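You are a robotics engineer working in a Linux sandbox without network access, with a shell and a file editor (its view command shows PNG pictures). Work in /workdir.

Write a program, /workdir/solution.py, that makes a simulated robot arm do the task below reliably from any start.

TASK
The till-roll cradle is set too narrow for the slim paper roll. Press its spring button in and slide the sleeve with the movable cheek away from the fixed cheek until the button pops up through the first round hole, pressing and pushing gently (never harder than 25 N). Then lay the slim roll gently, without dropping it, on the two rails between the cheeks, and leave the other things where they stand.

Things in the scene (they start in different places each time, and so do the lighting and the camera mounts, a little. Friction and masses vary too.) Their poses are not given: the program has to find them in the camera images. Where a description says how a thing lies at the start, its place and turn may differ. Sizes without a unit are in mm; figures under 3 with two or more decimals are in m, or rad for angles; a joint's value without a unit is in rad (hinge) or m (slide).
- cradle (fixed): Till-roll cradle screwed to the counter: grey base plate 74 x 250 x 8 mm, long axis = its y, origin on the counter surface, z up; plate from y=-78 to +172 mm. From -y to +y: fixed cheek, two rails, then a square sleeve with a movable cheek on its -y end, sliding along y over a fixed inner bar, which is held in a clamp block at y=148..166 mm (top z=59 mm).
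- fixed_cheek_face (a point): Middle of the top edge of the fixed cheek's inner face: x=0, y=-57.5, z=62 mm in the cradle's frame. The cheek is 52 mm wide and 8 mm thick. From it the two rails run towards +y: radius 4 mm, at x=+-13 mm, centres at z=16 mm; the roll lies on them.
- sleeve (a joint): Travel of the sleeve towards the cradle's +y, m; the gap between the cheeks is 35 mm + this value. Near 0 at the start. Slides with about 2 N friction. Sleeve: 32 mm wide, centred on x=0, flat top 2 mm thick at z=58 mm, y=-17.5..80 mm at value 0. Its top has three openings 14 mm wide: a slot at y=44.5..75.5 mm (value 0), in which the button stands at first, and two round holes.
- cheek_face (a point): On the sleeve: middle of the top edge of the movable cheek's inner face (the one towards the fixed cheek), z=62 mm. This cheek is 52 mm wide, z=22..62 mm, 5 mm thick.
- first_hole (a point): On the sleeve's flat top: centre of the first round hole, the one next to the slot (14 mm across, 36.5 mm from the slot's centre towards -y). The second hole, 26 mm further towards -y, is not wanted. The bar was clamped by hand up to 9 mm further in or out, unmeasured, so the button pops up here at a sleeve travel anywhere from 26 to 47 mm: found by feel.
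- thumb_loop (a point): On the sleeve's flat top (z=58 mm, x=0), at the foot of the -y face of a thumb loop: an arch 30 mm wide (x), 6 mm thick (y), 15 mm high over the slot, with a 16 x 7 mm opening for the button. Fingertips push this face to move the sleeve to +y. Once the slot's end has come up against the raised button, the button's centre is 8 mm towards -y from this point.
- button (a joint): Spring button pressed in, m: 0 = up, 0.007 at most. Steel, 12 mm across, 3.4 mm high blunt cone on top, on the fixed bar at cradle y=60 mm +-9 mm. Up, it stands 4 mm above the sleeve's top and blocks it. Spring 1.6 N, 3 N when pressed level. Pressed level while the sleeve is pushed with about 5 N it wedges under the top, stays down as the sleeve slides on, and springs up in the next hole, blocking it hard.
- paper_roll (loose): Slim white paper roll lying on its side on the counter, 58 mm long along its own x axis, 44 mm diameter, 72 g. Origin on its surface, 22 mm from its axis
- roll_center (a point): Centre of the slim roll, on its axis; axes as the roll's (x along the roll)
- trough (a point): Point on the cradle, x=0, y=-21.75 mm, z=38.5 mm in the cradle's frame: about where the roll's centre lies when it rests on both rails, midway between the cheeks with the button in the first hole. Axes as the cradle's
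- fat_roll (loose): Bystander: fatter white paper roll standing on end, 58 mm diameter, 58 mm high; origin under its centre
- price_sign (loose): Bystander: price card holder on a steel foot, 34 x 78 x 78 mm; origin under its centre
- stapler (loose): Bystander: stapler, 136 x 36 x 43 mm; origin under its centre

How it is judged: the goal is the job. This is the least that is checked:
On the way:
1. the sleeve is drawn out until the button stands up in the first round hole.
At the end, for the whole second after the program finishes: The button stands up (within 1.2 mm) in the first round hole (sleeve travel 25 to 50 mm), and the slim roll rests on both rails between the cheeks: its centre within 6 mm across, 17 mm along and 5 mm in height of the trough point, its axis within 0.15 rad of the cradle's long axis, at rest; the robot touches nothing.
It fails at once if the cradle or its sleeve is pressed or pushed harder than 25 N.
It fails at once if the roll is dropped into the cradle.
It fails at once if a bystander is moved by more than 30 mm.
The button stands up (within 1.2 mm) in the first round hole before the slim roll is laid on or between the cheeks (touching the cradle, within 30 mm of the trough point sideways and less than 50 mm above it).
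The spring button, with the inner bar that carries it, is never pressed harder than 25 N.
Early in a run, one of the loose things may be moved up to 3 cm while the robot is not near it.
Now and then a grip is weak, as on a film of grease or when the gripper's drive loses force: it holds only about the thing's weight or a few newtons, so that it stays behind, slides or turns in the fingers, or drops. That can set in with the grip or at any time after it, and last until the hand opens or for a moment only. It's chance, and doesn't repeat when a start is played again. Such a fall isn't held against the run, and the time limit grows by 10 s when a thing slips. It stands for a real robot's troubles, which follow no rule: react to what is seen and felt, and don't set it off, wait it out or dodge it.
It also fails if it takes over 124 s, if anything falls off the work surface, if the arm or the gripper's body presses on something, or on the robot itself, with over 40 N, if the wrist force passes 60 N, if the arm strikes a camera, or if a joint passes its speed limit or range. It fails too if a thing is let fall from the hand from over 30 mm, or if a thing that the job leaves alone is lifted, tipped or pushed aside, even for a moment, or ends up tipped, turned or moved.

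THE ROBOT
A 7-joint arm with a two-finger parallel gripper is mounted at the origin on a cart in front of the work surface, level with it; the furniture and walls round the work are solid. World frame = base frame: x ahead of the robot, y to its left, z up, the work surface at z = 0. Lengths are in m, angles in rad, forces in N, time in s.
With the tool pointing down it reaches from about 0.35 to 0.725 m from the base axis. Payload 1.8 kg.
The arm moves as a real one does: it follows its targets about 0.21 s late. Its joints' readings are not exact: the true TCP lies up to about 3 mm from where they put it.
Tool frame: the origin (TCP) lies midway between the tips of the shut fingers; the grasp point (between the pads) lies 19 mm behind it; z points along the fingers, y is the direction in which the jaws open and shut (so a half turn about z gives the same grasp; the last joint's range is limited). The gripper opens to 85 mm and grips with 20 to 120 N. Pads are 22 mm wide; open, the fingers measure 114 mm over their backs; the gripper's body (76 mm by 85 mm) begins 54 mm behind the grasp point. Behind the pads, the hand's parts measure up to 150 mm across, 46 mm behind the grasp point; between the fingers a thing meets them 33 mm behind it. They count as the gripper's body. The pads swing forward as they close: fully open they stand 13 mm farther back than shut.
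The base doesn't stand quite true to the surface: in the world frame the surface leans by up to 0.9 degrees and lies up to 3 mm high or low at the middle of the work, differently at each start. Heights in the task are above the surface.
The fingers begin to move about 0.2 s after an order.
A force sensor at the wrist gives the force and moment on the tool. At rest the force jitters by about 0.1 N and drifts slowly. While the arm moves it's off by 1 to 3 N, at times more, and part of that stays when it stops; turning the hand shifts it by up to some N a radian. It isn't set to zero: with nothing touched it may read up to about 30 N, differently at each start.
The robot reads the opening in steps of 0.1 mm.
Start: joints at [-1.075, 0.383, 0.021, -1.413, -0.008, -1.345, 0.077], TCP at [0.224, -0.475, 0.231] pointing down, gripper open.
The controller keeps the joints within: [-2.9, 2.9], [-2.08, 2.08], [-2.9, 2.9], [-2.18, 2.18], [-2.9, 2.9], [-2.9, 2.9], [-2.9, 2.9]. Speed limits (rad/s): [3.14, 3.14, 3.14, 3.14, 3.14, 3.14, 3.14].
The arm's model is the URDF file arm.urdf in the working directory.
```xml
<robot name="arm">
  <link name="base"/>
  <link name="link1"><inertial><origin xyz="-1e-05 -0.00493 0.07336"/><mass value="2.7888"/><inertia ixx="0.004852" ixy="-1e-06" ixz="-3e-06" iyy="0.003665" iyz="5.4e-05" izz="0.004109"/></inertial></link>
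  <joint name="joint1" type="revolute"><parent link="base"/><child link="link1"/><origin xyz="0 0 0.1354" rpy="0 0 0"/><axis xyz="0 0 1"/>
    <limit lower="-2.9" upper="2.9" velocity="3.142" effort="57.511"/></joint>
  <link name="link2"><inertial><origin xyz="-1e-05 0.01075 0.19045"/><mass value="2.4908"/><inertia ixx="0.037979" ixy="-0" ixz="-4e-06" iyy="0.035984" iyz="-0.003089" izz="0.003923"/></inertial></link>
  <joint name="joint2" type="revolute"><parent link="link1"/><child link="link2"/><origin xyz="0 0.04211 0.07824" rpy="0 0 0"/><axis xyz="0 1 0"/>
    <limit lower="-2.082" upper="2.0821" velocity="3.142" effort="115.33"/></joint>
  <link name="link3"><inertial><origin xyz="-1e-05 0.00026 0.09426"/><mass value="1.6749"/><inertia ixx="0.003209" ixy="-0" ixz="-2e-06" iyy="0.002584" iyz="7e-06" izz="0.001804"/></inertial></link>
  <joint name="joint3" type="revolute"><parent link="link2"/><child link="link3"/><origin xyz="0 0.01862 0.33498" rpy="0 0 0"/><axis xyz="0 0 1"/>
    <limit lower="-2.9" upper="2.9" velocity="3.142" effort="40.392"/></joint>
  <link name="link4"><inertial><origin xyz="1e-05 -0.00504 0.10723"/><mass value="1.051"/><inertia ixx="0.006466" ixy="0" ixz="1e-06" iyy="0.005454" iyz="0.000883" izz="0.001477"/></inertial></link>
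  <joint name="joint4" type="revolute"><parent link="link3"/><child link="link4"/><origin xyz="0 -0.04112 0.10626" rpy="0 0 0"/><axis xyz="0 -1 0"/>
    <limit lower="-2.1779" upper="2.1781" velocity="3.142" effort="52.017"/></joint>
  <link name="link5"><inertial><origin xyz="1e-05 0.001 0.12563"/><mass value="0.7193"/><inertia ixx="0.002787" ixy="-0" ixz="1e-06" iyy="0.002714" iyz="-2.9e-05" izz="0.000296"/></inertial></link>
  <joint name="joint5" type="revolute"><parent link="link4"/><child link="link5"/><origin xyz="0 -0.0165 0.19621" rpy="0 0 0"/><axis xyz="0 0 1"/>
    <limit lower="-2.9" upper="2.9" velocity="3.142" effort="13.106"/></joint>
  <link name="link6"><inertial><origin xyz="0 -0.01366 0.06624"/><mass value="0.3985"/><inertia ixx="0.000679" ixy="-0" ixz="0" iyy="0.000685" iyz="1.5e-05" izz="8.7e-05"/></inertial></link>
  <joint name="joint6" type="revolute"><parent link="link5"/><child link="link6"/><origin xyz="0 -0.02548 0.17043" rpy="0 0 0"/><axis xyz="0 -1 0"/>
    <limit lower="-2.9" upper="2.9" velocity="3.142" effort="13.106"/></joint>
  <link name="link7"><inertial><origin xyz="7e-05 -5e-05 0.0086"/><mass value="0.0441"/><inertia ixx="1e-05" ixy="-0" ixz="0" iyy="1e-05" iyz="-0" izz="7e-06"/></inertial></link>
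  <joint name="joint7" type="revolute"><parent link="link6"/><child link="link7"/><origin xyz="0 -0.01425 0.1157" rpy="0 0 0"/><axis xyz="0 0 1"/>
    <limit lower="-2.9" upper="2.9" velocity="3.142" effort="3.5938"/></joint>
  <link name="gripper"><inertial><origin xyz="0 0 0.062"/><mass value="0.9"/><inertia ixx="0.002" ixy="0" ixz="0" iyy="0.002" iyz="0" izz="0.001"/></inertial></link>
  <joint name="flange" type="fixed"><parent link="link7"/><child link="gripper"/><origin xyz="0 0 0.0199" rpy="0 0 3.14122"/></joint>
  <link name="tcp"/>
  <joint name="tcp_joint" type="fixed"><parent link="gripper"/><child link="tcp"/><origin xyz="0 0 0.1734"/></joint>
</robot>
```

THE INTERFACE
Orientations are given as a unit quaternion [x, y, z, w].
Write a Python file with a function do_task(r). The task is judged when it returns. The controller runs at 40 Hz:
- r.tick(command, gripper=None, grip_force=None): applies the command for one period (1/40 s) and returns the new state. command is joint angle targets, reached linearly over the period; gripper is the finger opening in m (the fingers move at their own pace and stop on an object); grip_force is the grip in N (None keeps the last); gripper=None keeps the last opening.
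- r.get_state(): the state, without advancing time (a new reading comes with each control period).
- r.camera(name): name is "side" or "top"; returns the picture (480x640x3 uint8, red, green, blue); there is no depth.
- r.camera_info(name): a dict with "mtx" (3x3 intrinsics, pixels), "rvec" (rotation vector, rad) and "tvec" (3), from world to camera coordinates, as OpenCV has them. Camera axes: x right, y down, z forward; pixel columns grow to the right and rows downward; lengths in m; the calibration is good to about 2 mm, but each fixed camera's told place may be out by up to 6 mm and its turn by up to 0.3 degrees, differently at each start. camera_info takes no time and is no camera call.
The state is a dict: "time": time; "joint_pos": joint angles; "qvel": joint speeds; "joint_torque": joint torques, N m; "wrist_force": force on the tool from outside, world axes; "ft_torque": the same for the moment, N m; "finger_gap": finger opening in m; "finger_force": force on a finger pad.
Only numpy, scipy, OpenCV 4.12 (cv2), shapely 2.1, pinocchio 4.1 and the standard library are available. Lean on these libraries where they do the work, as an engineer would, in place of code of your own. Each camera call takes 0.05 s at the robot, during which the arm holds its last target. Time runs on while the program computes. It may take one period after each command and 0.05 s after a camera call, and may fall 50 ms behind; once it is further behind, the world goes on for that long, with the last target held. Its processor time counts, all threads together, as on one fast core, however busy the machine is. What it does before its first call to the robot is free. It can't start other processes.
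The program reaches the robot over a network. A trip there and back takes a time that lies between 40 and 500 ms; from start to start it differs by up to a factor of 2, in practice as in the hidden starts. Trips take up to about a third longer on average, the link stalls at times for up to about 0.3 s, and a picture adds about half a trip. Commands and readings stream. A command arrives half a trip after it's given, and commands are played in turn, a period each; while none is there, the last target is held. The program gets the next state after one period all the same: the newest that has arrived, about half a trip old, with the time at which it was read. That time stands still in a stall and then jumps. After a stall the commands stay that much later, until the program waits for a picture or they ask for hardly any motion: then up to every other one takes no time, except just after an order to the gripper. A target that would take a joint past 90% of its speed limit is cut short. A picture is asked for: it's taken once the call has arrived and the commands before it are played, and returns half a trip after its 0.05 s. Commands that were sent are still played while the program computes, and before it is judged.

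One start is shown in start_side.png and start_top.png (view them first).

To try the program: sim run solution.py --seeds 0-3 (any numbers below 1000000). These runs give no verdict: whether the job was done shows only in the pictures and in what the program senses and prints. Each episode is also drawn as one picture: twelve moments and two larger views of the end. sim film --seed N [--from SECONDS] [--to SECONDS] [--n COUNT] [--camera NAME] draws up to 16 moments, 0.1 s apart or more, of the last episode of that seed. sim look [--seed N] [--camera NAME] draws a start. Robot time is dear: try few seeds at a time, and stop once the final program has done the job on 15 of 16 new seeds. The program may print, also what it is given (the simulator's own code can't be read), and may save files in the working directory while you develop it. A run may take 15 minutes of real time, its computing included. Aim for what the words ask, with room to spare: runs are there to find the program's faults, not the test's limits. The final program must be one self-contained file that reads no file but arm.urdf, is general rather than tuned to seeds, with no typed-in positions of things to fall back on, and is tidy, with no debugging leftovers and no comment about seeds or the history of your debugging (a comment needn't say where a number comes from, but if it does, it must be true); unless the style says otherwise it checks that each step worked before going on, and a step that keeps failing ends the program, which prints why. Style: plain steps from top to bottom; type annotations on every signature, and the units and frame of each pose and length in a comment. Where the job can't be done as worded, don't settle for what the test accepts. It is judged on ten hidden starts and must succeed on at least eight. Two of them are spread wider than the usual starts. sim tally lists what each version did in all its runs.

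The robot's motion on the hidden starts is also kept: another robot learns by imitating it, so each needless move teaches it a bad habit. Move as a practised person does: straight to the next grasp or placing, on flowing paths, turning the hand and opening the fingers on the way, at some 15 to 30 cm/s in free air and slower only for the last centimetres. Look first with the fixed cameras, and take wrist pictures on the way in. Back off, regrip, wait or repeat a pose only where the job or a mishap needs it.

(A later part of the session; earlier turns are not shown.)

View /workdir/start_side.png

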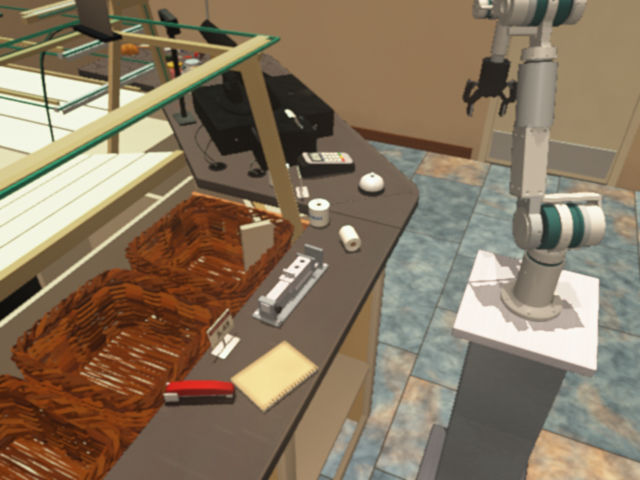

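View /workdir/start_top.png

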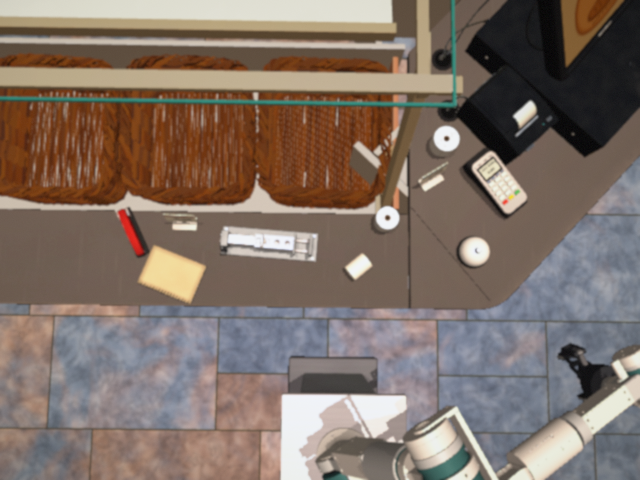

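```bash
cd /workdir && wc -l solution.py && sed -n 1,520p solution.py
```

```bash
cd /workdir && sed -n 520,1300p solution.py | head -c 29500
```

```text
1123 solution.py
"""Widen the till-roll cradle to its first hole, then lay the slim roll in it.

Units: m, rad, N and s, except where a comment says mm.
Frames:
  world   the robot's base: x ahead, y left, z up.
  cradle  origin on the counter, y from the fixed cheek towards the sleeve, z up.
  tool    origin at the shut fingertips (TCP), z along the fingers, y along the jaws' travel.
  roll    origin at its centre, x along its axis.
The hand's attitude is (heading, lean, pitch): a turn about the vertical that gives the heading
of tool x, then a lean about tool x, then a pitch about the jaws' line. (0, 0, 0) points down.
"""
from __future__ import annotations

import itertools
from dataclasses import dataclass, replace
from pathlib import Path
from typing import Any, Callable, NamedTuple, Sequence

import cv2
import numpy as np
import pinocchio as pin
import shapely
from scipy.linalg import null_space
from scipy.spatial.transform import Rotation

Array = np.ndarray
Span = tuple[float, float]

MM = 1e-3
PERIOD = 1 / 40
UP = np.array([0.0, 0.0, 1.0])

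# The cradle: m, cradle frame, sleeve at travel 0.
FIXED_CHEEK_Y = -57.5 * MM
MOVABLE_CHEEK_Y = -22.5 * MM
CHEEK_TOP_Z = 62 * MM
SLEEVE_TOP_Z = 58 * MM
LOOP_FACE_Y = 58.5 * MM
TROUGH_Z = 38.5 * MM
SLOT_END_TO_HOLE = 28 * MM  # sleeve travel from the button's stop in the slot to its stop in the hole

# The roll and the hand: m.
ROLL_RADIUS = 22 * MM
ROLL_LENGTH = 58 * MM
PAD_HALF_WIDTH = 11 * MM
OPEN_BY = 13 * MM  # opening beyond the roll's size on the way in and out
EMPTY_GAP = 20 * MM  # fingers closer than this hold no roll
SENSOR_BEHIND_TCP = 0.175
SEEN_TOO_HIGH = 1.5 * MM  # a held roll meets the rails this much sooner than its picture says
MAX_PITCH = 0.35  # rad; pitched further, the hand comes too near the cradle

GRIP_FORCE = 40.0  # N
CRUISE = 0.27  # m/s in free air
CARRY_Z = 0.11  # m, TCP above the counter; clears the things that stand on it
LIFT_OFF = 10 * MM  # it takes this much of a lift for the sticky joints to end a contact
TRIES = 4


class StepFailed(Exception):
    """A step did not work and cannot be put right."""


class Mishap(Exception):
    """The roll is not where it should be; the remedy is to look again and take it anew."""


def turn(axis: str, angle: float) -> Array:
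    """Rotation matrix for `angle` (rad) about the named axis."""
    return Rotation.from_euler(axis, angle).as_matrix()


class Pose(NamedTuple):
    """A frame in the world."""

    pos: Array  # origin, m
    rot: Array  # columns are its axes

    def at(self, x: float, y: float, z: float) -> Array:
        """World position (m) of a point given in this frame (m)."""
        return self.pos + self.rot @ (x, y, z)

    def local(self, point: Array) -> Array:
        """Position in this frame (m) of a world point (m)."""
        return (point - self.pos) @ self.rot

    def moved(self, shift: Array) -> Pose:
        """The same frame after a shift (m, world)."""
        return Pose(self.pos + shift, self.rot)

    def heading(self) -> float:
        """Direction of its x axis seen from above, rad from world x."""
        return float(np.arctan2(self.rot[1, 0], self.rot[0, 0]))


def level_pose(x: float, y: float, z: float, heading: float) -> Pose:
    """An upright frame at x, y, z (m, world), turned by `heading` (rad)."""
    return Pose(np.array([x, y, z]), turn("z", heading))


# ---------------------------------------------------------------------------------------------
# Shapes, for comparing with the pictures. All figures in this part are mm in the thing's frame.
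# Faces are listed back to front, for a camera above the thing or on the cradle's +y side.
# ---------------------------------------------------------------------------------------------

# Rough grey level of each material in the pictures; the fits refine them.
GREYS = {"counter": 90, "paint": 165, "steel": 240, "hole": 150, "bar end": 180, "knob": 30,
         "paper": 240, "core": 90, "black": 35, "rubber": 30, "pad": 150, "knuckle": 70, "wrist": 180}
FACINGS = 27  # a face's label holds its material and its normal, rounded to one of these


class Face(NamedTuple):
    """One flat convex face of a shape."""

    label: int
    corners: Array  # m, in the shape's frame
    normal: Array  # outward, in the shape's frame


Shape = list[Face]
Scene = list[tuple[Shape, Pose]]


def prism(material: str, outline: Sequence, axis: int, span: Span) -> Shape:
    """A convex outline (mm, in the two axes that follow `axis`) drawn out over `span` (mm)."""
    low, high = (np.roll(np.c_[np.full(len(outline), end), outline], axis, axis=1) * MM
                 for end in sorted(span))
    along = np.eye(3)[axis]
    sides = [(low, -along), (high, along)]
    for i in range(len(outline)):
        normal = np.cross(low[i] - low[i - 1], along)
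        normal *= np.sign(normal @ (low[i] - low.mean(axis=0))) / np.linalg.norm(normal)
        sides.append((np.array([low[i - 1], low[i], high[i], high[i - 1]]), normal))
    first = list(GREYS).index(material) * FACINGS
    return [Face(first + int((np.round(1.3 * normal) + 1) @ (1, 3, 9)), corners, normal)
            for corners, normal in sides]


def box(material: str, x: Span, y: Span, z: Span) -> Shape:
    """A box over the three spans (mm)."""
    return prism(material, [(x[0], y[0]), (x[1], y[0]), (x[1], y[1]), (x[0], y[1])], 2, z)


def circle(a: float, b: float, radius: float, count: int = 16) -> Array:
    """Outline of a circle about (a, b), in the unit of its arguments."""
    angle = (np.arange(count) + 0.5) * 2 * np.pi / count
    return np.c_[a + radius * np.cos(angle), b + radius * np.sin(angle)]


def dot(material: str, x: float, y: float, z: float, radius: float) -> Shape:
    """A round mark (mm) that faces up."""
    return prism(material, circle(x, y, radius, 8), 2, (z, z))[1:2]


BASE = (box("paint", (-37, 37), (-78, 172), (0, 8))
        + [face for x in (-29, 29) for y in (-68, 162) for face in dot("steel", x, y, 10.5, 5)]
        + box("paint", (-26, 26), (-65.5, -57.5), (8, 62))
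        + box("steel", (10, 16), (-57.5, 45), (13, 19))
        + box("steel", (-16, -10), (-57.5, 45), (13, 19)))
SLEEVE = (box("paint", (-26, 26), (-22.5, -17.5), (22, 62))
          + box("steel", (-16, 16), (-17.5, 80), (26, 58))
          + dot("hole", 0, -2.5, 58, 5.5) + dot("hole", 0, 23.5, 58, 5.5) + dot("hole", 0, 51, 58, 5)
          + box("steel", (-15, 15), (58.5, 64.5), (58, 73)))
CLAMP = (box("steel", (-13, 13), (80, 148), (29, 55))
         + box("paint", (-20, 20), (148, 166), (8, 59))
         + box("bar end", (-13, 13), (166, 173), (29, 55))
         + prism("knob", circle(157, 42, 8.5, 8), 0, (-33, -25)))
CRADLE = BASE + SLEEVE + CLAMP
ROLL = (prism("paper", circle(0, 0, 22), 0, (-29, 29))
        + prism("core", circle(0, 0, 6, 8), 0, (-29, 29))[:2])
ROLL_HEADINGS = np.arange(12) * np.pi / 12  # rad, tried in a search
FAT_ROLL = prism("paper", circle(0, 0, 29), 2, (0, 58)) + dot("core", 0, 0, 58, 6)
BELL = prism("steel", circle(0, 0, 38), 2, (8, 20))
PALM = (prism("black", [(-22, -76), (22, -76), (42, -111.5), (-42, -111.5)], 0, (-13, 13))
        + prism("black", circle(0, 0, 37.5), 2, (-174.5, -119.5))
        + prism("wrist", circle(0, 0, 18), 2, (-199.5, -174.5)))


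def pad_setback(gap: float) -> float:
    """How far (m) the pads stand behind the TCP at an opening `gap` (m)."""
    link, inset = 60 * MM, 4.5 * MM
    return float(np.sqrt(link**2 - inset**2) - np.sqrt(link**2 - (gap / 2 - inset) ** 2))


def finger(gap: float, side: float, from_outside: bool) -> Shape:
    """The finger on the tool's +y (side 1) or -y (side -1) at an opening `gap` (m)."""
    tip = np.array([gap / 2, -pad_setback(gap)]) / MM - (0, 3.5)
    elbow = np.array([58.5 + 0.1 * gap / MM, -94 - 0.25 * gap / MM])
    layers = [("rubber", 11, tip + [(0, 0), (1.2, 0), (1.2, -37.5), (0, -37.5)]),
              ("pad", 11, tip + [(1.2, 0), (7.5, 0), (7.5, -37.5), (1.2, -37.5)]),
              ("black", 7.5, tip + [(7.5, -7), (14, -7), (14, -40), (7.5, -40)])]
    links = [("black", 7.5, tip + [(2, -38), (14, -38), (30, -44), (28, -54), (2, -52)]),
             ("knuckle", 5, [elbow + (-4, 4), elbow + (2, -5), (30, -117.5), (38, -91.5)]),
             ("black", 11, [tip + (22, -53), tip + (30, -45), elbow + (5, 2), elbow - (4, 4)]),
             ("black", 11, [tip + (1, -39), tip + (15, -39), (19, -105.5), (6, -103.5)])]
    return [face for material, half_width, outline in layers[::1 if from_outside else -1] + links
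            for face in prism(material, np.multiply(outline, (side, 1)), 0, (-half_width, half_width))]


def hand_halves(gap: float, eye: Array) -> tuple[Shape, Shape]:
    """The parts of the hand behind and in front of what it holds, seen from `eye` (m, tool frame)."""
    side = np.copysign(1, eye[1])
    return finger(gap, -side, False), finger(gap, side, True) + PALM


# ---------------------------------------------------------------------------------------------
# Seeing: draw the shapes as a camera would see them, and move them until they fit its picture.
# ---------------------------------------------------------------------------------------------

FINE = 4  # drawing cells per pixel, each way
BLUR = 0.85  # the cameras' blur, pixels


@dataclass
class View:
    """One picture and the camera that took it."""

    grey: Array
    mtx: Array  # intrinsics, pixels
    rot: Array  # rows are the camera's axes in the world
    eye: Array  # m, world

    def project(self, points: Array) -> Array:
        """Pixels (column, row) of world points (m)."""
        seen = (points - self.eye) @ self.rot.T @ self.mtx.T
        return seen[..., :2] / seen[..., 2:]

    def at_height(self, pixels: Array, z: float) -> Array:
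        """World points (m) at height `z` (m) that are seen at the pixels."""
        rays = np.insert(pixels, 2, 1, axis=-1) @ np.linalg.inv(self.mtx).T @ self.rot
        return self.eye + rays * (z - self.eye[2]) / rays[..., 2:]

    def moved(self, shift: Array) -> View:
        """The same picture with the camera's place corrected by `shift` (m, world)."""
        return replace(self, eye=self.eye + shift)


def outline_pixels(view: View, shape: Shape, pose: Pose) -> Array:
    """Pixels of all corners of a shape."""
    return view.project(np.vstack([face.corners for face in shape]) @ pose.rot.T + pose.pos)


def window(view: View, shape: Shape, pose: Pose) -> tuple[Array, Array]:
    """First pixel and size (columns, rows) of a window round a shape."""
    pixels = outline_pixels(view, shape, pose)
    first = np.maximum(pixels.min(axis=0) - 9, 0).astype(int)
    return first, np.minimum(pixels.max(axis=0) + 10, view.grey.shape[::-1]).astype(int) - first


def draw(view: View, scene: Scene, first: Array, size: Array) -> Array:
    """Label of the face seen in each fine cell of a window."""
    canvas = np.zeros(size[::-1] * FINE, np.uint16)
    for shape, pose in scene:
        eye = pose.local(view.eye)
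        shown = [face for face in shape if (eye - face.corners[0]) @ face.normal > 0]
        cells = (outline_pixels(view, shown, pose) - first + 0.5) * FINE - 0.5
        cells, start = np.round(cells * 16).astype(np.int32), 0
        for face in shown:
            cv2.fillConvexPoly(canvas, cells[start:start + len(face.corners)], face.label, shift=4)
            start += len(face.corners)
    return canvas


def develop(canvas: Array, greys: Array) -> Array:
    """The picture that a drawing gives with one grey level per label."""
    fine = greys.astype(np.float32)[canvas]
    sharp = cv2.resize(fine, None, fx=1 / FINE, fy=1 / FINE, interpolation=cv2.INTER_AREA)
    return cv2.GaussianBlur(sharp, (0, 0), BLUR)


def detail(grey: Array, scale: float = 2.5) -> Array:
    """Local contrast over `scale` pixels, which light and shade hardly change."""
    level = np.log(np.maximum(grey, 0) + 30)
    return level - cv2.GaussianBlur(level, (0, 0), scale)


def surroundings(canvas: Array) -> Array:
    """Mask of the pixels on or next to what is drawn."""
    return cv2.dilate(canvas[FINE // 2::FINE, FINE // 2::FINE], np.ones((7, 7))) > 0


def search(view: View, shape: Shape, poses: Sequence[Pose], allowed: Array,
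           count: int = 1) -> list[tuple[Pose, float]]:
    """Slide a shape over the picture in each of the poses, level with them.

    `allowed` marks the pixels where its origin may be. Returns the best places with their
    correlations.
    """
    left, top, width, height = cv2.boundingRect(allowed.astype(np.uint8))
    first = np.maximum((left - 80, top - 80), 0)
    region = np.s_[first[1]:top + height + 80, first[0]:left + width + 80]
    seen = detail(view.grey[region], 5)
    greys = np.repeat(list(GREYS.values()), FACINGS)
    scores = []
    for pose in poses:
        corner, size = window(view, shape, pose)
        canvas = draw(view, [(shape, pose)], corner, size)
        mask = surroundings(canvas).astype(np.float32)
        pattern = detail(develop(canvas, greys), 5)
        pattern = (pattern - pattern[mask > 0].mean()) * mask
        anchor = np.round(view.project(pose.pos) - corner).astype(int).tolist()
        overlap = cv2.filter2D(seen, -1, pattern / np.linalg.norm(pattern), anchor=anchor)
        energy = cv2.filter2D(seen**2 + 1e-3, -1, mask, anchor=anchor)
        scores.append(overlap / np.sqrt(energy))
    best, which = np.max(scores, axis=0) * allowed[region], np.argmax(scores, axis=0)
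    found = []
    for _ in range(count):
        _, score, _, (column, row) = cv2.minMaxLoc(best)
        pose = poses[which[row, column]]
        pixel = first + (column, row) + (view.project(pose.pos) + 0.5) % 1 - 0.5
        found.append((Pose(view.at_height(pixel, pose.pos[2]), pose.rot), score))
        cv2.circle(best, (column, row), 12, 0, -1)
    return found


def near(view: View, point: Array, pixels: int) -> Array:
    """Mask of the pixels round a world point (m)."""
    centre = np.round(view.project(point)).astype(int).tolist()
    return cv2.circle(np.zeros(view.grey.shape, np.uint8), centre, pixels, 1, -1) > 0


def within_reach(view: View) -> Array:
    """Mask of the pixels where the counter's plane lies ahead of the robot and in its reach."""
    angle = np.linspace(-0.9, 0.9, 20)
    arc = np.c_[np.cos(angle), np.sin(angle), np.zeros(20)]
    border = view.project(np.vstack([0.34 * arc, 0.75 * arc[::-1]])).astype(np.int32)
    return cv2.fillPoly(np.zeros(view.grey.shape, np.uint8), [border], 1) > 0


class Patch:
    """The part of a picture on and next to a shape."""

    def __init__(self, view: View, shape: Shape, pose: Pose) -> None:
        self.view = view
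        self.first, self.size = window(view, shape, pose)
        self.mask = surroundings(draw(view, [(shape, pose)], self.first, self.size))
        self.grey = view.grey[self.first[1]:, self.first[0]:][:self.size[1], :self.size[0]]
        self.seen = detail(self.grey)[self.mask]

    def greys(self, scene: Scene) -> Array:
        """The grey level per label with which a scene looks most like the patch."""
        canvas = draw(self.view, scene, self.first, self.size)
        labels = np.flatnonzero(np.bincount(canvas.ravel()))
        rank = np.searchsorted(labels, np.arange(labels[-1] + 1))[canvas]
        pixel = np.arange(self.grey.size).reshape(self.grey.shape).repeat(FINE, 0).repeat(FINE, 1)
        cover = np.bincount((pixel * len(labels) + rank).ravel(), minlength=self.grey.size * len(labels))
        cover = cover.astype(np.float32).reshape(*self.grey.shape, -1) / FINE**2
        cover = cv2.GaussianBlur(cover, (0, 0), BLUR)[self.mask]
        greys = np.full(len(GREYS) * FACINGS, self.grey[self.mask].mean())
        greys[labels] += np.linalg.solve(cover.T @ cover + 0.2 * np.eye(len(labels)),
                                         cover.T @ (self.grey[self.mask] - greys[0]))
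        return greys

    def drawn(self, scene: Scene, greys: Array) -> Array:
        """The contrast that a scene would show in the patch."""
        return detail(develop(draw(self.view, scene, self.first, self.size), greys))[self.mask]

    def match(self, scene: Scene) -> float:
        """Correlation between a scene and the patch."""
        return float(np.corrcoef(self.seen, self.drawn(scene, self.greys(scene)))[0, 1])


def refine(view: View, scene: Callable[[Array], Scene], guess: Sequence[float],
           steps: Sequence[float], sought: int = -1) -> tuple[Array, float]:
    """Fit the figures that a scene depends on, by the pixels round its shape number `sought`.

    `steps` are changes of the figures that are just visible. Returns the figures and the match.
    """
    figures = np.array(guess, float)
    for _ in range(10):
        patch = Patch(view, *scene(figures)[sought])
        greys = patch.greys(scene(figures))
        slopes = np.array([patch.drawn(scene(figures + step), greys) - patch.drawn(scene(figures - step), greys)
                           for step in np.diag(steps)]) / 2
        miss = patch.seen - patch.drawn(scene(figures), greys)
        weighted = slopes / (1 + (miss / 0.06) ** 2)  # the edges of shadows count little
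        change = np.linalg.solve(weighted @ slopes.T + 1e-5 * np.eye(len(steps)), weighted @ miss)
        figures += np.clip(1.4 * change, -3, 3) * steps
        if np.abs(change).max() < 0.1:
            break
    return figures, patch.match(scene(figures))


def find_level(view: View, behind: Scene, shape: Shape, z: float, headings: Array,
               allowed: Array) -> tuple[Pose, float]:
    """Best pose of an upright shape with its origin at height `z` (m, world) in the `allowed` pixels.

    Also returns the match, which is nil where the scene `behind` alone explains the picture.
    """
    middle = view.at_height(np.argwhere(allowed).mean(axis=0)[::-1], z)
    fits = []
    for rough, _ in search(view, shape, [level_pose(*middle, heading) for heading in headings], allowed, 5):
        (x, y, heading), match = refine(view, lambda f: behind + [(shape, level_pose(f[0], f[1], z, f[2]))],
                                        [*rough.pos[:2], rough.heading()], [MM, MM, 0.02])
        pose = level_pose(x, y, z, heading)
        explained = bool(behind) and Patch(view, shape, pose).match(behind) > match - 0.25
        fits.append((pose, 0.0 if explained else match))
        if fits[-1][1] > 0.75:
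            break
    return max(fits, key=lambda fit: fit[1])


def find_shift(view: View, behind: Scene, shape: Shape, pose: Pose) -> tuple[Array, float]:
    """How far (m, world, across the view) a shape is seen from `pose`, and the correlation."""
    rough, _ = search(view, shape, [pose], near(view, pose.pos, 10))[0]
    ray = (pose.pos - view.eye) / np.linalg.norm(pose.pos - view.eye)
    across = view.rot[:2] - np.outer(view.rot[:2] @ ray, ray)
    shift, match = refine(view, lambda f: behind + [(shape, pose.moved(f @ across))],
                          across @ (rough.pos - pose.pos), [MM, MM])
    return shift @ across, match


class Estimate:
    """Least-squares position (m, world) from measurements that each fix some directions."""

    def __init__(self) -> None:
        self.weight = np.zeros((3, 3))
        self.weighted_sum = np.zeros(3)

    def add(self, directions: Array, point: Array, error: float) -> None:
        """Along these unit vectors the position is that of `point`, give or take `error` (m)."""
        weight = np.atleast_2d(directions).T @ np.atleast_2d(directions) / error**2
        self.weight += weight
        self.weighted_sum += weight @ point

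    def position(self) -> Array:
        """The best position (m, world) so far."""
        return np.linalg.solve(self.weight, self.weighted_sum)


# ---------------------------------------------------------------------------------------------
# Moving and feeling
# ---------------------------------------------------------------------------------------------

def hand_rotation(attitude: Array) -> Array:
    """The tool's axes in the world for an attitude (rad)."""
    return Rotation.from_euler("ZXY", attitude).as_matrix() * (1, -1, -1)


class Waypoint(NamedTuple):
    """The end of one leg of a path."""

    pos: Array  # TCP, m, world
    attitude: Array  # rad
    speed: float = CRUISE  # m/s on this leg
    gap: float | None = None  # finger opening (m) to order as this leg begins


class Reading(NamedTuple):
    """What the arm reports at one moment."""

    time: float
    pos: Array  # TCP, m, world
    push: Array  # force that the tool exerts, N, world


class Arm:
    """Streams targets to the robot and keeps what it reports."""

    DRIVEN = [0, 1, 3, 4, 5, 6]  # the upper arm's twist stays as it starts

    def __init__(self, robot: Any) -> None:
        self.model = pin.buildModelFromUrdf(str(Path(__file__).with_name("arm.urdf")))
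        self.data = self.model.createData()
        self.tcp = self.model.getFrameId("tcp")
        self.robot = robot
        self.state = robot.get_state()
        self.joints = np.array(self.state["joint_pos"])  # last targets, rad
        self.pos = self.tool().pos  # last TCP target, m, world
        self.attitude = Rotation.from_matrix(self.tool().rot * (1, -1, -1)).as_euler("ZXY")
        self.lag = 0.7  # s from a command to the reading that shows it; measured on long moves
        self.zero_force = np.array(self.state["wrist_force"])
        self.zero_moment = np.array(self.state["ft_torque"])
        self.readings: list[Reading] = []

    def forward(self, joints: Array) -> Pose:
        """The tool frame at the joint angles (rad)."""
        pin.framesForwardKinematics(self.model, self.data, joints)
        placement = self.data.oMf[self.tcp]
        return Pose(placement.translation.copy(), placement.rotation.copy())

    def inverse(self, pos: Array, attitude: Array) -> Array | None:
        """Joint angles (rad) near the last ones for the TCP at `pos` (m, world); None if out of reach."""
        joints, rot = self.joints.copy(), hand_rotation(attitude)
        for _ in range(20):
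            tool = self.forward(joints)
            error = np.r_[pos - tool.pos, pin.log3(rot @ tool.rot.T)]
            if np.abs(error).max() < 1e-6:
                return joints if np.all(np.abs(joints) < self.model.upperPositionLimit - 0.02) else None
            jacobian = pin.computeFrameJacobian(self.model, self.data, joints, self.tcp, pin.LOCAL_WORLD_ALIGNED)
            step = np.linalg.solve(jacobian[:, self.DRIVEN], error)
            joints[self.DRIVEN] += step / max(1.0, np.abs(step).max() / 0.4)
        return None

    def tool(self) -> Pose:
        """The tool frame as last reported."""
        return self.forward(np.array(self.state["joint_pos"]))

    def upright(self, heading: float, pos: Array) -> Array:
        """Attitude pointing down at `pos` (m, world): `heading` or its reverse, whichever is less of a turn."""
        swing = np.arctan2(pos[1], pos[0]) - np.arctan2(self.pos[1], self.pos[0])
        least = (heading - self.attitude[0] + np.pi / 2) % np.pi - np.pi / 2
        last_joint = self.joints[6] + swing - least
        if abs(last_joint) > 2.7:
            least += np.copysign(np.pi, last_joint)
        return np.array([self.attitude[0] + least, 0.0, 0.0])

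    def tick(self, gap: float | None = None) -> None:
        """Send the present target for one period, with a finger opening (m) if one is given."""
        joints = self.inverse(self.pos, self.attitude)
        if joints is None:
            raise StepFailed(f"the arm cannot reach {np.round(self.pos, 3)}")
        self.joints = joints
        self.state = self.robot.tick(self.joints, gap, None if gap is None else GRIP_FORCE)
        self.readings.append(Reading(self.state["time"], self.tool().pos,
                                     self.zero_force - self.state["wrist_force"]))

    def hold(self, seconds: float, gap: float | None = None) -> None:
        """Keep the present target."""
        for _ in range(round(seconds / PERIOD)):
            self.tick(gap)
```

```text
            self.tick(gap)

    def zero_sensor(self) -> None:
        """Take the wrist's readings as zero; the arm must be at rest and touch nothing."""
        states = []
        for _ in range(4):
            self.tick()
            states.append(self.state)
        self.zero_force = np.mean([state["wrist_force"] for state in states], axis=0)
        self.zero_moment = np.mean([state["ft_torque"] for state in states], axis=0)
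        self.readings.clear()
        self.tick()

    def push(self) -> Array:
        """Force (N, world) that the tool exerts, smoothed a little."""
        return np.mean([reading.push for reading in self.readings[-3:]], axis=0)

    def meets(self, direction: Array, force: float) -> bool:
        """Whether the TCP stands still against more than `force` (N) along a unit vector (world).

        The force alone will not do, as the sensor is off by a few newtons while the arm moves.
        """
        now = self.readings[-1]
        before = next((old for old in reversed(self.readings) if old.time < now.time - 0.15), None)
        return (before is not None and self.push() @ direction > force
                and (now.pos - before.pos) @ direction < 0.2 * MM)

    def holds_something(self) -> bool:
        """Whether the closed fingers are still kept apart."""
        return self.state["finger_gap"] > EMPTY_GAP

    def check_grip(self) -> None:
        """Raise a mishap if the fingers have closed on nothing."""
        if not self.holds_something():
            raise Mishap("the roll slipped out of the fingers")

    def look(self, camera: str) -> View:
        """Take a picture, with the camera placed as it is told."""
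        picture, info = self.robot.camera(camera), self.robot.camera_info(camera)
        self.state = self.robot.get_state()
        rot = cv2.Rodrigues(np.array(info["rvec"]))[0]
        return View(picture.mean(axis=2, dtype=np.float32), np.array(info["mtx"]), rot,
                    -rot.T @ np.ravel(info["tvec"]))

    def move(self, *path: Waypoint, carrying: bool = False) -> None:
        """Flow through the waypoints, rounding the corners. When carrying, brake if the roll is lost."""
        knots = np.array([np.r_[self.pos, self.attitude]] + [np.r_[way.pos, way.attitude] for way in path])
        legs = np.diff(knots, axis=0)
        speeds = [way.speed for way in path]
        durations = np.maximum(np.linalg.norm(legs[:, :3], axis=1) / speeds, np.abs(legs[:, 3:]).max(axis=1) / 1.3)
        starts = np.r_[0, np.cumsum(durations + 1e-6)]
        blend = np.interp(max(speeds), (0.05, CRUISE), (0.2, 0.55))  # s over which the velocity changes
        offsets, weights = np.linspace(0, blend, 41), np.hanning(41) / np.hanning(41).sum()
        orders = [(start, way.gap) for start, way in zip(starts, path) if way.gap is not None]
        sent, lags, clock, pace = [], [], 0.0, 1.0
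        while clock < starts[-1] + blend and pace > 0:
            if pace < 1 or (carrying and not self.holds_something()):
                pace -= PERIOD / 0.3
            clock += pace * PERIOD
            target = np.array([np.interp(clock - offsets, starts, column) @ weights for column in knots.T])
            self.pos, self.attitude = target[:3], target[3:]
            self.tick(orders.pop(0)[1] if orders and clock >= orders[0][0] else None)
            sent.append(self.pos)
            shown = int(np.argmin(np.linalg.norm(np.array(sent) - self.readings[-1].pos, axis=1)))
            if shown > 0 and np.linalg.norm(sent[shown] - sent[shown - 1]) > 0.1 * PERIOD:
                lags.append((len(sent) - shown) * PERIOD)
        if len(lags) > 20:
            self.lag = float(np.median(lags))
        if carrying:
            self.check_grip()

    def feel(self, axes: Array, want: Sequence[float], give: Sequence[float],
             until: Callable[[], bool], seconds: float) -> bool:
        """Advance so as to exert the force `want` (N, along `axes`) until a condition holds.

        In one lag the target moves by `give` (mm/N, about the arm's own compliance) times the
        force still wanting, so a sudden stop brings about the wanted force and no more, however
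        slow the link. Returns False if the time runs out.
        """
        for _ in range(round(seconds / PERIOD)):
            if self.readings[-1].time > self.readings[-4:][0].time:  # wait out a stalled link
                wanting = np.array(want) - self.push() @ axes
                self.pos = self.pos + axes @ (wanting * give) * MM * PERIOD / max(self.lag, 0.45)
            self.tick()
            if until():
                return True
        return False


# ---------------------------------------------------------------------------------------------
# The steps of the job
# ---------------------------------------------------------------------------------------------

@dataclass
class Cradle:
    """What is known of the cradle."""

    rot: Array  # its axes in the world
    in_top: Array  # its origin as the top camera places it, m, world
    in_side: Array  # its origin as the side camera places it, m, world
    origin: Estimate  # its origin as the arm finds it
    travel: float = 0.0  # of the sleeve, m

    def pose(self) -> Pose:
        """The cradle frame."""
        return Pose(self.origin.position(), self.rot)

    def trough(self, z: float = TROUGH_Z) -> Array:
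        """World point (m) midway between the cheeks, at `z` (m, cradle frame)."""
        return self.pose().at(0, (FIXED_CHEEK_Y + MOVABLE_CHEEK_Y + self.travel) / 2, z)

    def play(self) -> float:
        """Room (m) between each cheek and a centred roll."""
        return (MOVABLE_CHEEK_Y + self.travel - FIXED_CHEEK_Y - ROLL_LENGTH) / 2

    def scene(self) -> Scene:
        """Its base, sleeve and clamp as they now stand."""
        pose = self.pose()
        return [(BASE, pose), (SLEEVE, pose.moved(self.travel * self.rot[:, 1])), (CLAMP, pose)]

    def look(self, arm: Arm, camera: str) -> View:
        """A picture whose camera is moved so that it sees the cradle where the arm finds it."""
        return arm.look(camera).moved(self.pose().pos - (self.in_top if camera == "top" else self.in_side))


def find_cradle(top: View, side: View) -> Cradle:
    """Find the cradle from above and confirm it from the side, trying the headings along the counter first."""
    headings = np.array(sorted(np.arange(-24, 24) * np.pi / 24, key=abs))
    for group in (headings[:9], headings[9:]):
        pose, top_match = find_level(top, [], CRADLE, 0.0, group, within_reach(top))
        shift, side_match = find_shift(side, [], CRADLE, pose)
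        if top_match > 0.5 and side_match > 0.55:
            origin = Estimate()
            origin.add(np.eye(3)[:2], pose.pos, 5 * MM)
            origin.add(UP, pose.pos, 2.7 * MM)
            return Cradle(pose.rot, pose.pos, pose.pos + shift, origin)
    raise StepFailed("the cradle is not to be seen")


def find_roll_at_start(top: View) -> Array:
    """The slim roll's centre (m, world) in the first picture, before the arm hides anything."""
    roll, match = find_level(top, [], ROLL, ROLL_RADIUS, ROLL_HEADINGS, within_reach(top))
    if match < 0.65:
        raise StepFailed("the slim roll is not to be seen")
    return roll.pos


def reach_over_sleeve(arm: Arm, cradle: Cradle) -> None:
    """Bring the shut fingertips over the sleeve, and there sight them against it from the side."""
    over = cradle.pose().at(0, 25 * MM, 84 * MM)
    attitude = arm.upright(cradle.pose().heading() + np.pi / 2, over)
    arm.move(Waypoint(cradle.pose().at(0, -30 * MM, 0.125), attitude, gap=0.0), Waypoint(over, attitude, 0.15))
    arm.hold(0.2)
    for _ in range(TRIES):
        side, tool = arm.look("side"), arm.tool()
        behind, in_front = hand_halves(0.0, tool.local(side.eye))
        shift, match = find_shift(side, [(CRADLE, Pose(cradle.in_side, cradle.rot))], behind + in_front, tool)
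        if match > 0.45:
            ray = cradle.pose().at(0, 50 * MM, 45 * MM) - side.eye
            cradle.origin.add(null_space([ray]).T, cradle.in_side - shift, 0.8 * MM)
            arm.zero_sensor()
            return
    raise StepFailed("the side camera does not show the hand over the sleeve")


def touch_sleeve(arm: Arm, cradle: Cradle) -> None:
    """Come down on the sleeve to learn its height, which the cameras give too roughly to pass over the button."""
    arm.move(Waypoint(cradle.pose().at(0, 28 * MM, SLEEVE_TOP_Z + 5 * MM), arm.attitude, 0.06))
    if not arm.feel(cradle.rot, (0, 0, -9), (0, 0, 0.21), lambda: arm.meets(-UP, 3.5), 12):
        raise StepFailed("the fingertips did not come down on the sleeve")
    print("DBG z touch - est", cradle.pose().local(arm.tool().pos)[2]/MM-58)
    cradle.origin.add(UP, arm.tool().pos - SLEEVE_TOP_Z * UP, 0.2 * MM)


def push_sleeve_to_stop(arm: Arm, cradle: Cradle, x: float, y: float) -> tuple[Array, Array]:
    """Lift off, and from x, y (m, cradle frame) push the thumb loop until the button blocks the sleeve.

    Returns the TCP (m, world) where it met the loop and where it stopped.
    """
    pose, along = cradle.pose(), cradle.rot[:, 1]
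    start = pose.at(x, y, SLEEVE_TOP_Z + 7 * MM)  # above the raised button, well below the loop's top
    arm.move(Waypoint(np.r_[arm.pos[:2], pose.pos[2] + SLEEVE_TOP_Z + LIFT_OFF], arm.attitude, 0.05),
             Waypoint(start, arm.attitude, 0.025))
    since = len(arm.readings)
    arm.feel(cradle.rot, (0, 8.5, 0), (0, 1.0, 0),
             lambda: arm.meets(along, 5) or (arm.tool().pos - start) @ along > 45 * MM, 15)
    if not arm.meets(along, 5):
        raise StepFailed("the fingertips found no stop when pushing the thumb loop")
    # The loop was met where the force steps up to the sleeve's friction.
    readings = arm.readings[since:]
    excess = np.clip([reading.push @ along for reading in readings], 0, 2) - 1
    return readings[int(np.argmin(np.cumsum(excess)))].pos, readings[-1].pos


def press_button(arm: Arm, cradle: Cradle, stop: Array) -> None:
    """Ease off the loop at `stop` (TCP, m, world) and press the button level with the sleeve's top.

    The pads grip too well to slide down the loop while they push it. The easing is kept short,
    or the joints would wind up backwards and the sleeve would later set off with a jump.
    """
    pose = cradle.pose()
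    x, y, z = pose.local(stop)
    arm.move(Waypoint(pose.at(x, y - 1.5 * MM, z), arm.attitude, 0.05),
             Waypoint(pose.at(x, y - 0.7 * MM, SLEEVE_TOP_Z - 0.5 * MM), arm.attitude, 0.012))

    def level() -> bool:
        return arm.push()[2] < -4.5 and pose.local(arm.tool().pos)[2] < SLEEVE_TOP_Z + 0.8 * MM

    if not arm.feel(cradle.rot, (0, 1, -10), (0.1, 0.2, 0.16), level, 8):
        raise StepFailed("the button cannot be pressed level")


def slide_with_button_down(arm: Arm, cradle: Cradle, stop: Array) -> Array:
    """Keep pressing and push on from `stop` until blocked again; returns the TCP there (both m, world)."""
    along, began = cradle.rot[:, 1], arm.state["time"]

    def slid() -> float:
        return float((arm.tool().pos - stop) @ along)

    arm.feel(cradle.rot, (0, 10, -6), (0.12, 0.9, 0.1),
             lambda: slid() > 7 * MM or (arm.meets(along, 9) and arm.state["time"] > began + 4), 10)
    if slid() > 7 * MM:  # the sleeve's top now holds the button down, so the press can ease
        arm.feel(cradle.rot, (0, 8.5, -4), (0.12, 1.0, 0.1),
                 lambda: (slid() > 20 * MM and arm.meets(along, 5.5)) or slid() > 45 * MM, 12)
    end = arm.tool().pos
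    arm.move(Waypoint(end + 1.5 * MM * UP, arm.attitude, 0.06))
    return end


def widen_cradle(arm: Arm, cradle: Cradle) -> None:
    """Slide the sleeve out until the button has popped up in the first hole."""
    along = cradle.rot[:, 1]
    meeting_y = LOOP_FACE_Y - PAD_HALF_WIDTH  # m, cradle frame: the TCP as the pads meet the loop
    met, first_stop = push_sleeve_to_stop(arm, cradle, 0.0, meeting_y - 7 * MM)
    print("DBG y touch - est", cradle.pose().local(met)[1]/MM-47.5)
    if abs(cradle.pose().local(met)[1] - meeting_y) < 7 * MM:
        cradle.origin.add(along, met - meeting_y * along, 0.4 * MM)

    stop = first_stop
    for sideways in (0.0, 3 * MM, -3 * MM):
        if sideways:
            _, stop = push_sleeve_to_stop(arm, cradle, sideways, cradle.pose().local(arm.pos)[1] - 5 * MM)
        press_button(arm, cradle, stop)
        end = slide_with_button_down(arm, cradle, first_stop)
        print("DBG slid", (end - first_stop) @ along/MM)
        slid = (end - first_stop) @ along
        if slid > SLOT_END_TO_HOLE + 14 * MM:
            raise StepFailed("the button did not catch in the first hole")
        if slid > SLOT_END_TO_HOLE - 4 * MM:
            # The fingertips may trail the loop a little, so the sleeve went at least the whole step.
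            cradle.travel = cradle.pose().local(first_stop)[1] - meeting_y + max(slid, SLOT_END_TO_HOLE)
            print(f"The button is in the first hole; sleeve travel {cradle.travel / MM:.1f} mm.")
            return
        print("The button did not go under the sleeve's top; pressing again.")
    raise StepFailed("the sleeve stays blocked although the button is pressed")


def find_roll(top: View, cradle: Cradle, last_seen: Array) -> Pose | None:
    """The slim roll's frame: near `last_seen` (m, world), elsewhere on the counter, or against the cradle's side."""
    pose = cradle.pose()
    beside = near(top, cradle.trough(), 32) | near(top, pose.at(0, 0.04, 0), 32)
    for allowed, behind, raised, least_match in ((near(top, last_seen, 19), [], 0.0, 0.7),
                                                 (within_reach(top), [], 0.0, 0.8),
                                                 (beside, cradle.scene(), 5 * MM, 0.7)):
        roll, match = find_level(top, behind, ROLL, pose.pos[2] + ROLL_RADIUS + raised, ROLL_HEADINGS, allowed)
        x, y, _ = pose.local(roll.pos)
        on_cradle = abs(x) < 25 * MM and -0.07 < y < 0.18
        if match > least_match and not on_cradle:
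            return roll
    return None


def find_roll_at_rest(arm: Arm, cradle: Cradle, last_seen: Array) -> tuple[View, Pose | None]:
    """Look from above until a roll that was let go near `last_seen` (m, world) has stopped rolling."""
    for looks in range(10):
        top = cradle.look(arm, "top")
        roll = find_roll(top, cradle, last_seen)
        if roll is None or np.linalg.norm(roll.pos - last_seen) < (1.5 if looks else 5) * MM:
            return top, roll
        last_seen = roll.pos
    raise Mishap("the roll keeps moving")


def find_obstacles(top: View, cradle: Cradle, roll: Pose) -> list[tuple[shapely.Geometry, float]]:
    """Footprints (m, world) and heights (m above the counter) of what stands round the roll."""
    pose = cradle.pose()
    obstacles = []
    for shape in (BASE[:6], BASE[6:] + SLEEVE + CLAMP):
        corners = np.vstack([face.corners for face in shape])
        obstacles.append((shapely.MultiPoint(corners @ pose.rot.T + pose.pos).convex_hull, corners[:, 2].max()))
    around = near(top, roll.pos, 55) & ~near(top, roll.pos, 14)
    fat_rolls, bells = (search(top, shape, [level_pose(*roll.pos[:2], pose.pos[2], 0)], around, 2)
                        for shape in (FAT_ROLL, BELL))
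    fat_rolls = [(place, match) for place, match in fat_rolls  # the bell resembles a fat roll too
                 if not any(np.linalg.norm(place.pos - bell.pos) < 0.03 and other > match for bell, other in bells)]
    for found, radius, height in ((fat_rolls, 29 * MM, 58 * MM), (bells, 39 * MM, 30 * MM)):
        obstacles += [(shapely.Point(place.pos[:2]).buffer(radius, quad_segs=6), height)
                      for place, match in found if match > 0.55]
    return obstacles


class Grasp(NamedTuple):
    """A way to take the roll."""

    pos: Array  # TCP, m, world
    attitude: Array  # rad
    opening: float  # m, on the way in
    width: float  # m, of the roll between the pads
    held: Array  # the roll's centre, m, tool frame
    tilt: float = 0.0  # of the roll in the fingers, rad about tool y
    sure: bool = True  # whether the roll sits in the fingers as planned


def grasp_at(centre: Array, attitude: Array, width: float = 2 * ROLL_RADIUS,
             along: float = 0.0, aside: float = 0.0) -> Grasp:
    """A grasp of the roll at `centre` (m, world), off its middle by `along` tool x and `aside` tool y (m)."""
    depth = (10 - 7 * abs(attitude[1])) * MM  # of the pads' tips past the roll's axis
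    held = np.array([along, 0, -depth - pad_setback(width)])
    return Grasp(centre - hand_rotation(attitude) @ (held + (0, aside, 0)), attitude, width + OPEN_BY, width, held)


def clearance(grasp: Grasp, obstacles: list[tuple[shapely.Geometry, float]], counter_z: float) -> float:
    """Least distance (m) from the backs of the open fingers to the obstacles; negative if they overlap."""
    height = np.linspace(0, 100, 21)
    back = np.interp(height, (0, 7, 45, 100), (7.5, 14, 32, 42)) * MM + grasp.opening / 2
    points = np.vstack([np.c_[np.full(21, x), side * back, -height * MM - pad_setback(grasp.opening)]
                        for x in (-PAD_HALF_WIDTH, 0, PAD_HALF_WIDTH) for side in (-1, 1)])
    points = points @ hand_rotation(grasp.attitude).T + grasp.pos
    flat, gaps = shapely.points(points[:, :2]), []
    for footprint, top in obstacles:
        beside = shapely.distance(footprint.exterior, flat) * np.where(shapely.contains(footprint, flat), -1, 1)
        gaps.append(np.maximum(beside, points[:, 2] - counter_z - top).min())
    return float(min(gaps))


def drawn_back(cradle: Cradle, pos: Array, attitude: Array) -> Array:
    """Where the TCP (m, world) gets to carrying height when it leaves `pos` along the fingers; never lower."""
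    fingers = hand_rotation(attitude)[:, 2]
    return pos + fingers * max(cradle.pose().pos[2] + CARRY_Z - pos[2], 0) / fingers[2]


def plan_grasp(arm: Arm, top: View, cradle: Cradle, roll: Pose) -> Grasp:
    """The plainest grasp across the roll that clears its neighbours, or else one by its ends."""
    obstacles, counter_z = find_obstacles(top, cradle, roll), cradle.pose().pos[2]
    upright = arm.upright(roll.heading(), roll.pos)
    options = itertools.product((0, 0.15, -0.15, 0.3, -0.3), (0, 9 * MM, -9 * MM), (0, 3 * MM, -3 * MM))
    grasps = [grasp_at(roll.pos, upright + (0, lean, 0), along=along, aside=aside) for lean, along, aside
              in sorted(options, key=lambda option: np.abs(option) @ (1, 25, 60))]
    by_ends = grasp_at(roll.pos, arm.upright(roll.heading() + np.pi / 2, roll.pos), ROLL_LENGTH)
    rooms = []
    for grasp in grasps:
        reachable = all(arm.inverse(pos, grasp.attitude) is not None
                        for pos in (grasp.pos, drawn_back(cradle, grasp.pos, grasp.attitude)))
        rooms.append(clearance(grasp, obstacles, counter_z) if reachable else -np.inf)
        if rooms[-1] > 6 * MM:
            return grasp
    if max(rooms) > 1.5 * MM:
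        return grasps[int(np.argmax(rooms))]
    if clearance(by_ends, obstacles, counter_z) > 1.5 * MM:
        return by_ends
    raise StepFailed("there is no room for the fingers round the roll")


def let_go(arm: Arm, cradle: Cradle, opening: float) -> None:
    """Open to `opening` (m) and draw the hand straight back."""
    arm.hold(0.2, opening)
    arm.move(Waypoint(drawn_back(cradle, arm.pos, arm.attitude), arm.attitude, 0.15))


def pick_up(arm: Arm, cradle: Cradle, grasp: Grasp) -> None:
    """Go to the roll, opening and turning the hand on the way, and close on it."""
    above = drawn_back(cradle, grasp.pos, grasp.attitude)
    arm.move(Waypoint(drawn_back(cradle, arm.pos, arm.attitude), arm.attitude, 0.15),
             Waypoint(above, grasp.attitude, gap=grasp.opening),
             Waypoint(grasp.pos + 0.2 * (above - grasp.pos), grasp.attitude, 0.18),
             Waypoint(grasp.pos, grasp.attitude, 0.08))
    arm.hold(0.1)
    for _ in range(round(3 / PERIOD)):
        arm.tick(0.0)
        if arm.state["finger_gap"] < grasp.width + 3 * MM:
            break
    arm.hold(0.1)
    if not grasp.width - 8 * MM < arm.state["finger_gap"] < grasp.width + 3 * MM:
        let_go(arm, cradle, grasp.opening)
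        raise Mishap("the fingers did not close on the roll")


def carry(arm: Arm, cradle: Cradle, pos: Array, attitude: Array) -> None:
    """Lift the roll clear of its neighbours and bring the TCP to `pos` (m, world)."""
    up = drawn_back(cradle, arm.pos, arm.attitude)
    over = np.r_[pos[:2], up[2]]
    arm.move(Waypoint(up, arm.attitude, 0.18), Waypoint(over, attitude), Waypoint(pos, attitude, 0.12),
             carrying=True)


def lower(arm: Arm, floor_z: float, give: float) -> bool:
    """Creep down with the roll until it touches (True) or the TCP is at `floor_z` (m, world).

    `give` (mm/N) is the compliance of what it may meet. A weak grip lets the roll slide up the
    pads before any force is felt, which is why depth ends the descent too.
    """
    if not arm.feel(np.eye(3), (0, 0, -9), (0, 0, give),
                    lambda: arm.meets(-UP, 3.5) or arm.tool().pos[2] < floor_z or not arm.holds_something(), 25):
        raise StepFailed("the hand does not get down with the roll")
    arm.check_grip()
    return arm.meets(-UP, 3.5)


def free_spot(top: View, cradle: Cradle, close_to: Array) -> Array:
    """A point (m, world) on bare counter near `close_to` (m, world), with room for the open hand."""
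    pose = cradle.pose()
    counter = np.median(top.grey[near(top, pose.at(0, -0.11, 0), 25)])
    bare = (np.abs(detail(top.grey)) < 0.12) & (np.abs(top.grey / counter - 1) < 0.25) & within_reach(top)
    room = cv2.distanceTransform(bare.astype(np.uint8), cv2.DIST_L2, 3) * top.eye[2] / top.mtx[0, 0]
    if room.max() < 0.05:
        raise StepFailed("there is no free place on the counter for a new grip")
    spots = top.at_height(np.argwhere(room >= min(room.max(), 0.068))[:, ::-1], pose.pos[2])
    return spots[np.argmin(np.linalg.norm(spots - close_to, axis=1))]


def put_on_counter(arm: Arm, cradle: Cradle, top: View, grasp: Grasp) -> None:
    """Set the roll down on its side at a free place, where it can be gripped afresh."""
    spot = free_spot(top, cradle, arm.pos)
    attitude = np.array([arm.attitude[0], 0.0, np.clip(grasp.tilt, -2 * MAX_PITCH, 2 * MAX_PITCH)])
    slant = abs(grasp.tilt - attitude[2])
    centre = spot + (ROLL_RADIUS * np.cos(slant) + ROLL_LENGTH / 2 * np.sin(slant)) * UP
    pos = centre - hand_rotation(attitude) @ grasp.held
    carry(arm, cradle, pos + 12 * MM * UP, attitude)
    arm.hold(arm.lag)
    arm.zero_sensor()
    lower(arm, pos[2] - 8 * MM, 0.35)
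    let_go(arm, cradle, grasp.opening)


def sight_roll_in_hand(arm: Arm, cradle: Cradle, grasp: Grasp) -> Grasp:
    """The grasp as the side camera shows it: how deep the roll sits, and whether it has slid or turned."""
    side, tool = cradle.look(arm, "side"), arm.tool()
    arm.check_grip()
    behind, in_front = hand_halves(arm.state["finger_gap"], tool.local(side.eye))
    background = cradle.scene() + [(behind, tool)]
    along, _, depth = grasp.held

    def scene(f: Sequence[float]) -> Scene:
        return background + [(ROLL, Pose(tool.at(f[0], 0, f[1]), tool.rot @ turn("y", f[2]))), (in_front, tool)]

    # Along the roll the picture tells less than the plan does, so a slip must show plainly.
    (depth,), match = refine(side, lambda f: scene((along, f[0], 0)), [depth + 2 * MM], [MM], -2)
    fits = [((along, depth, 0.0), match + 0.05)]
    for tilt in (0.0,) if match > 0.7 else (0.0, 0.5, -0.5, 1.0, -1.0):
        fits.append(refine(side, scene, (along, depth, tilt), (MM, MM, 0.04), -2))
    (along, depth, tilt), match = max(fits, key=lambda fit: fit[1])
    print("DBG hand", [(np.round(np.multiply(f,(1e3,1e3,1)),2).tolist(), round(m,2)) for f,m in fits])
    if match < 0.6:
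        return grasp._replace(sure=False)
    return grasp._replace(held=np.array([along, 0, depth + SEEN_TOO_HIGH]), tilt=float(tilt),
                          sure=match == fits[0][1])


def cheek_struck(arm: Arm, cradle: Cradle, grasp: Grasp) -> float:
    """1 if the roll rests on the movable cheek, -1 if on the fixed one, by the moment about its centre."""
    lever = arm.tool().rot @ (grasp.held + (0, 0, SENSOR_BEHIND_TCP))
    moment = arm.state["ft_torque"] - arm.zero_moment + np.cross(lever, arm.push())
    print("DBG cheek", moment @ cradle.rot, arm.push() @ cradle.rot)
    return float(np.sign(moment @ cradle.rot[:, 0]))


def lay_on_rails(arm: Arm, cradle: Cradle, grasp: Grasp) -> bool:
    """Lower the roll, level, between the cheeks onto the rails; True if they were felt at the right height."""
    attitude = np.array([arm.attitude[0], 0.0, grasp.tilt])
    entry_z = CHEEK_TOP_Z + ROLL_RADIUS  # m, cradle frame: the roll's centre as it comes between the cheeks
    doubt = 4 * MM if grasp.sure else 10 * MM  # in the height of the roll
    shift = 0.0  # m along the cradle

    def tcp(centre_z: float) -> Array:
        return cradle.trough(centre_z) + shift * cradle.rot[:, 1] - hand_rotation(attitude) @ grasp.held

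    path = [Waypoint(tcp(entry_z + doubt), attitude, 0.05)]
    if cradle.play() < 2 * doubt:  # a close fit: feel the way past the cheeks' edges
        for _ in range(TRIES):
            arm.move(*path, carrying=True)
            if not lower(arm, tcp(entry_z + 1 * MM - doubt)[2], 0.28):
                break
            print("The roll met a cheek; moving it over.")
            shift -= cheek_struck(arm, cradle, grasp) * 0.9 * cradle.play()
            lifted = arm.tool().pos + LIFT_OFF * UP
            arm.move(Waypoint(lifted, attitude, 0.05), Waypoint(np.r_[tcp(entry_z)[:2], lifted[2]], attitude, 0.02))
            path = [Waypoint(np.r_[arm.pos[:2], lifted[2] - LIFT_OFF + 2 * MM], attitude, 0.015)]
        else:
            raise StepFailed("the roll does not go in between the cheeks")
        path = []
    arm.move(*path, Waypoint(tcp(TROUGH_Z + doubt + 1.5 * MM), attitude, 0.07), carrying=True)
    touched = lower(arm, tcp(TROUGH_Z - doubt - 1 * MM)[2], 0.2)
    print("DBG laid", (arm.tool().pos - tcp(TROUGH_Z)) @ cradle.rot / MM, arm.push() @ cradle.rot)
    return touched and abs(arm.tool().pos[2] - tcp(TROUGH_Z)[2]) < 4 * MM


def sight_roll_in_cradle(arm: Arm, cradle: Cradle, rails_felt: bool = False) -> tuple[Pose | None, bool]:
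    """The roll's frame if the side camera sees it in the cradle, and whether it lies on the rails."""
    side, pose = cradle.look(arm, "side"), cradle.pose()
    base, *in_front = cradle.scene()
    middle = pose.local(cradle.trough())[1]
    trough = Patch(side, box("paper", (-22, 22), (-29, 29), (16, 70)), Pose(cradle.trough(0), cradle.rot))

    def scene(f: Sequence[float]) -> Scene:
        roll = Pose(pose.at(0, f[0], f[1]), pose.rot @ turn("z", np.pi / 2) @ turn("y", f[2]))
        return [base, (ROLL, roll), *in_front]

    (y,), _ = refine(side, lambda f: scene((f[0], TROUGH_Z, 0)), [middle], [MM], 1)
    seated = scene((np.clip(y, middle - cradle.play(), middle + cradle.play()), TROUGH_Z, 0))
    askew = max((scene(refine(side, scene, (middle, z, tilt), (MM, MM, 0.04), 1)[0])
                 for z, tilt in ((55 * MM, 0.7), (55 * MM, -0.7), (49 * MM, np.pi / 2))), key=trough.match)
    # The freer a scene is to fit, the better it must match to be believed.
    best = np.argmax([trough.match([base, *in_front]) + 0.1,
                      trough.match(seated),
                      trough.match(askew) - (0.2 if rails_felt else 0.08)])
    print("DBG cradle y %.1f" % ((y-middle)/MM), np.round([trough.match([base, *in_front]), trough.match(seated), trough.match(askew)],2), askew[1][1].rot[2,0])
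    return (None, seated[1][1], askew[1][1])[best], best == 1


def take_out_of_cradle(arm: Arm, cradle: Cradle, top: View, roll: Pose) -> None:
    """Move a roll that is caught askew between the cheeks to the counter."""
    attitude = arm.upright(cradle.pose().heading() + np.pi / 2, roll.pos)
    axis = roll.rot[:, 0] @ turn("z", attitude[0])
    slope = -np.arctan(axis[2] / axis[0])
    attitude[2] = np.clip(slope, -MAX_PITCH, MAX_PITCH)
    grasp = grasp_at(roll.pos, attitude)._replace(tilt=attitude[2] - slope)
    pick_up(arm, cradle, grasp)
    put_on_counter(arm, cradle, top, grasp)


def move_roll_into_cradle(arm: Arm, cradle: Cradle, top: View, roll: Pose) -> None:
    """Take the roll from the counter, lay it on the rails and see that it lies there."""
    grasp = plan_grasp(arm, top, cradle, roll)
    print("DBG grasp", np.round(grasp.attitude,2), np.round(grasp.held/MM,1), np.round(roll.pos,3), grasp.width)
    pick_up(arm, cradle, grasp)
    if grasp.width == ROLL_LENGTH:
        put_on_counter(arm, cradle, top, grasp)
        raise Mishap("the roll was hemmed in and had to be moved by its ends")

    over = cradle.trough(CHEEK_TOP_Z + ROLL_RADIUS + 16 * MM)
    attitude = arm.upright(cradle.pose().heading() + np.pi / 2, over)
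    carry(arm, cradle, over - hand_rotation(attitude) @ grasp.held, attitude)
    arm.hold(0.2)
    grasp = sight_roll_in_hand(arm, cradle, grasp)
    if abs(grasp.tilt) > MAX_PITCH:
        put_on_counter(arm, cradle, top, grasp)
        raise Mishap("the roll had turned in the fingers")

    arm.zero_sensor()
    rails_felt = lay_on_rails(arm, cradle, grasp)
    let_go(arm, cradle, grasp.opening)
    _, seated = sight_roll_in_cradle(arm, cradle, rails_felt)
    if not seated:
        raise Mishap
```

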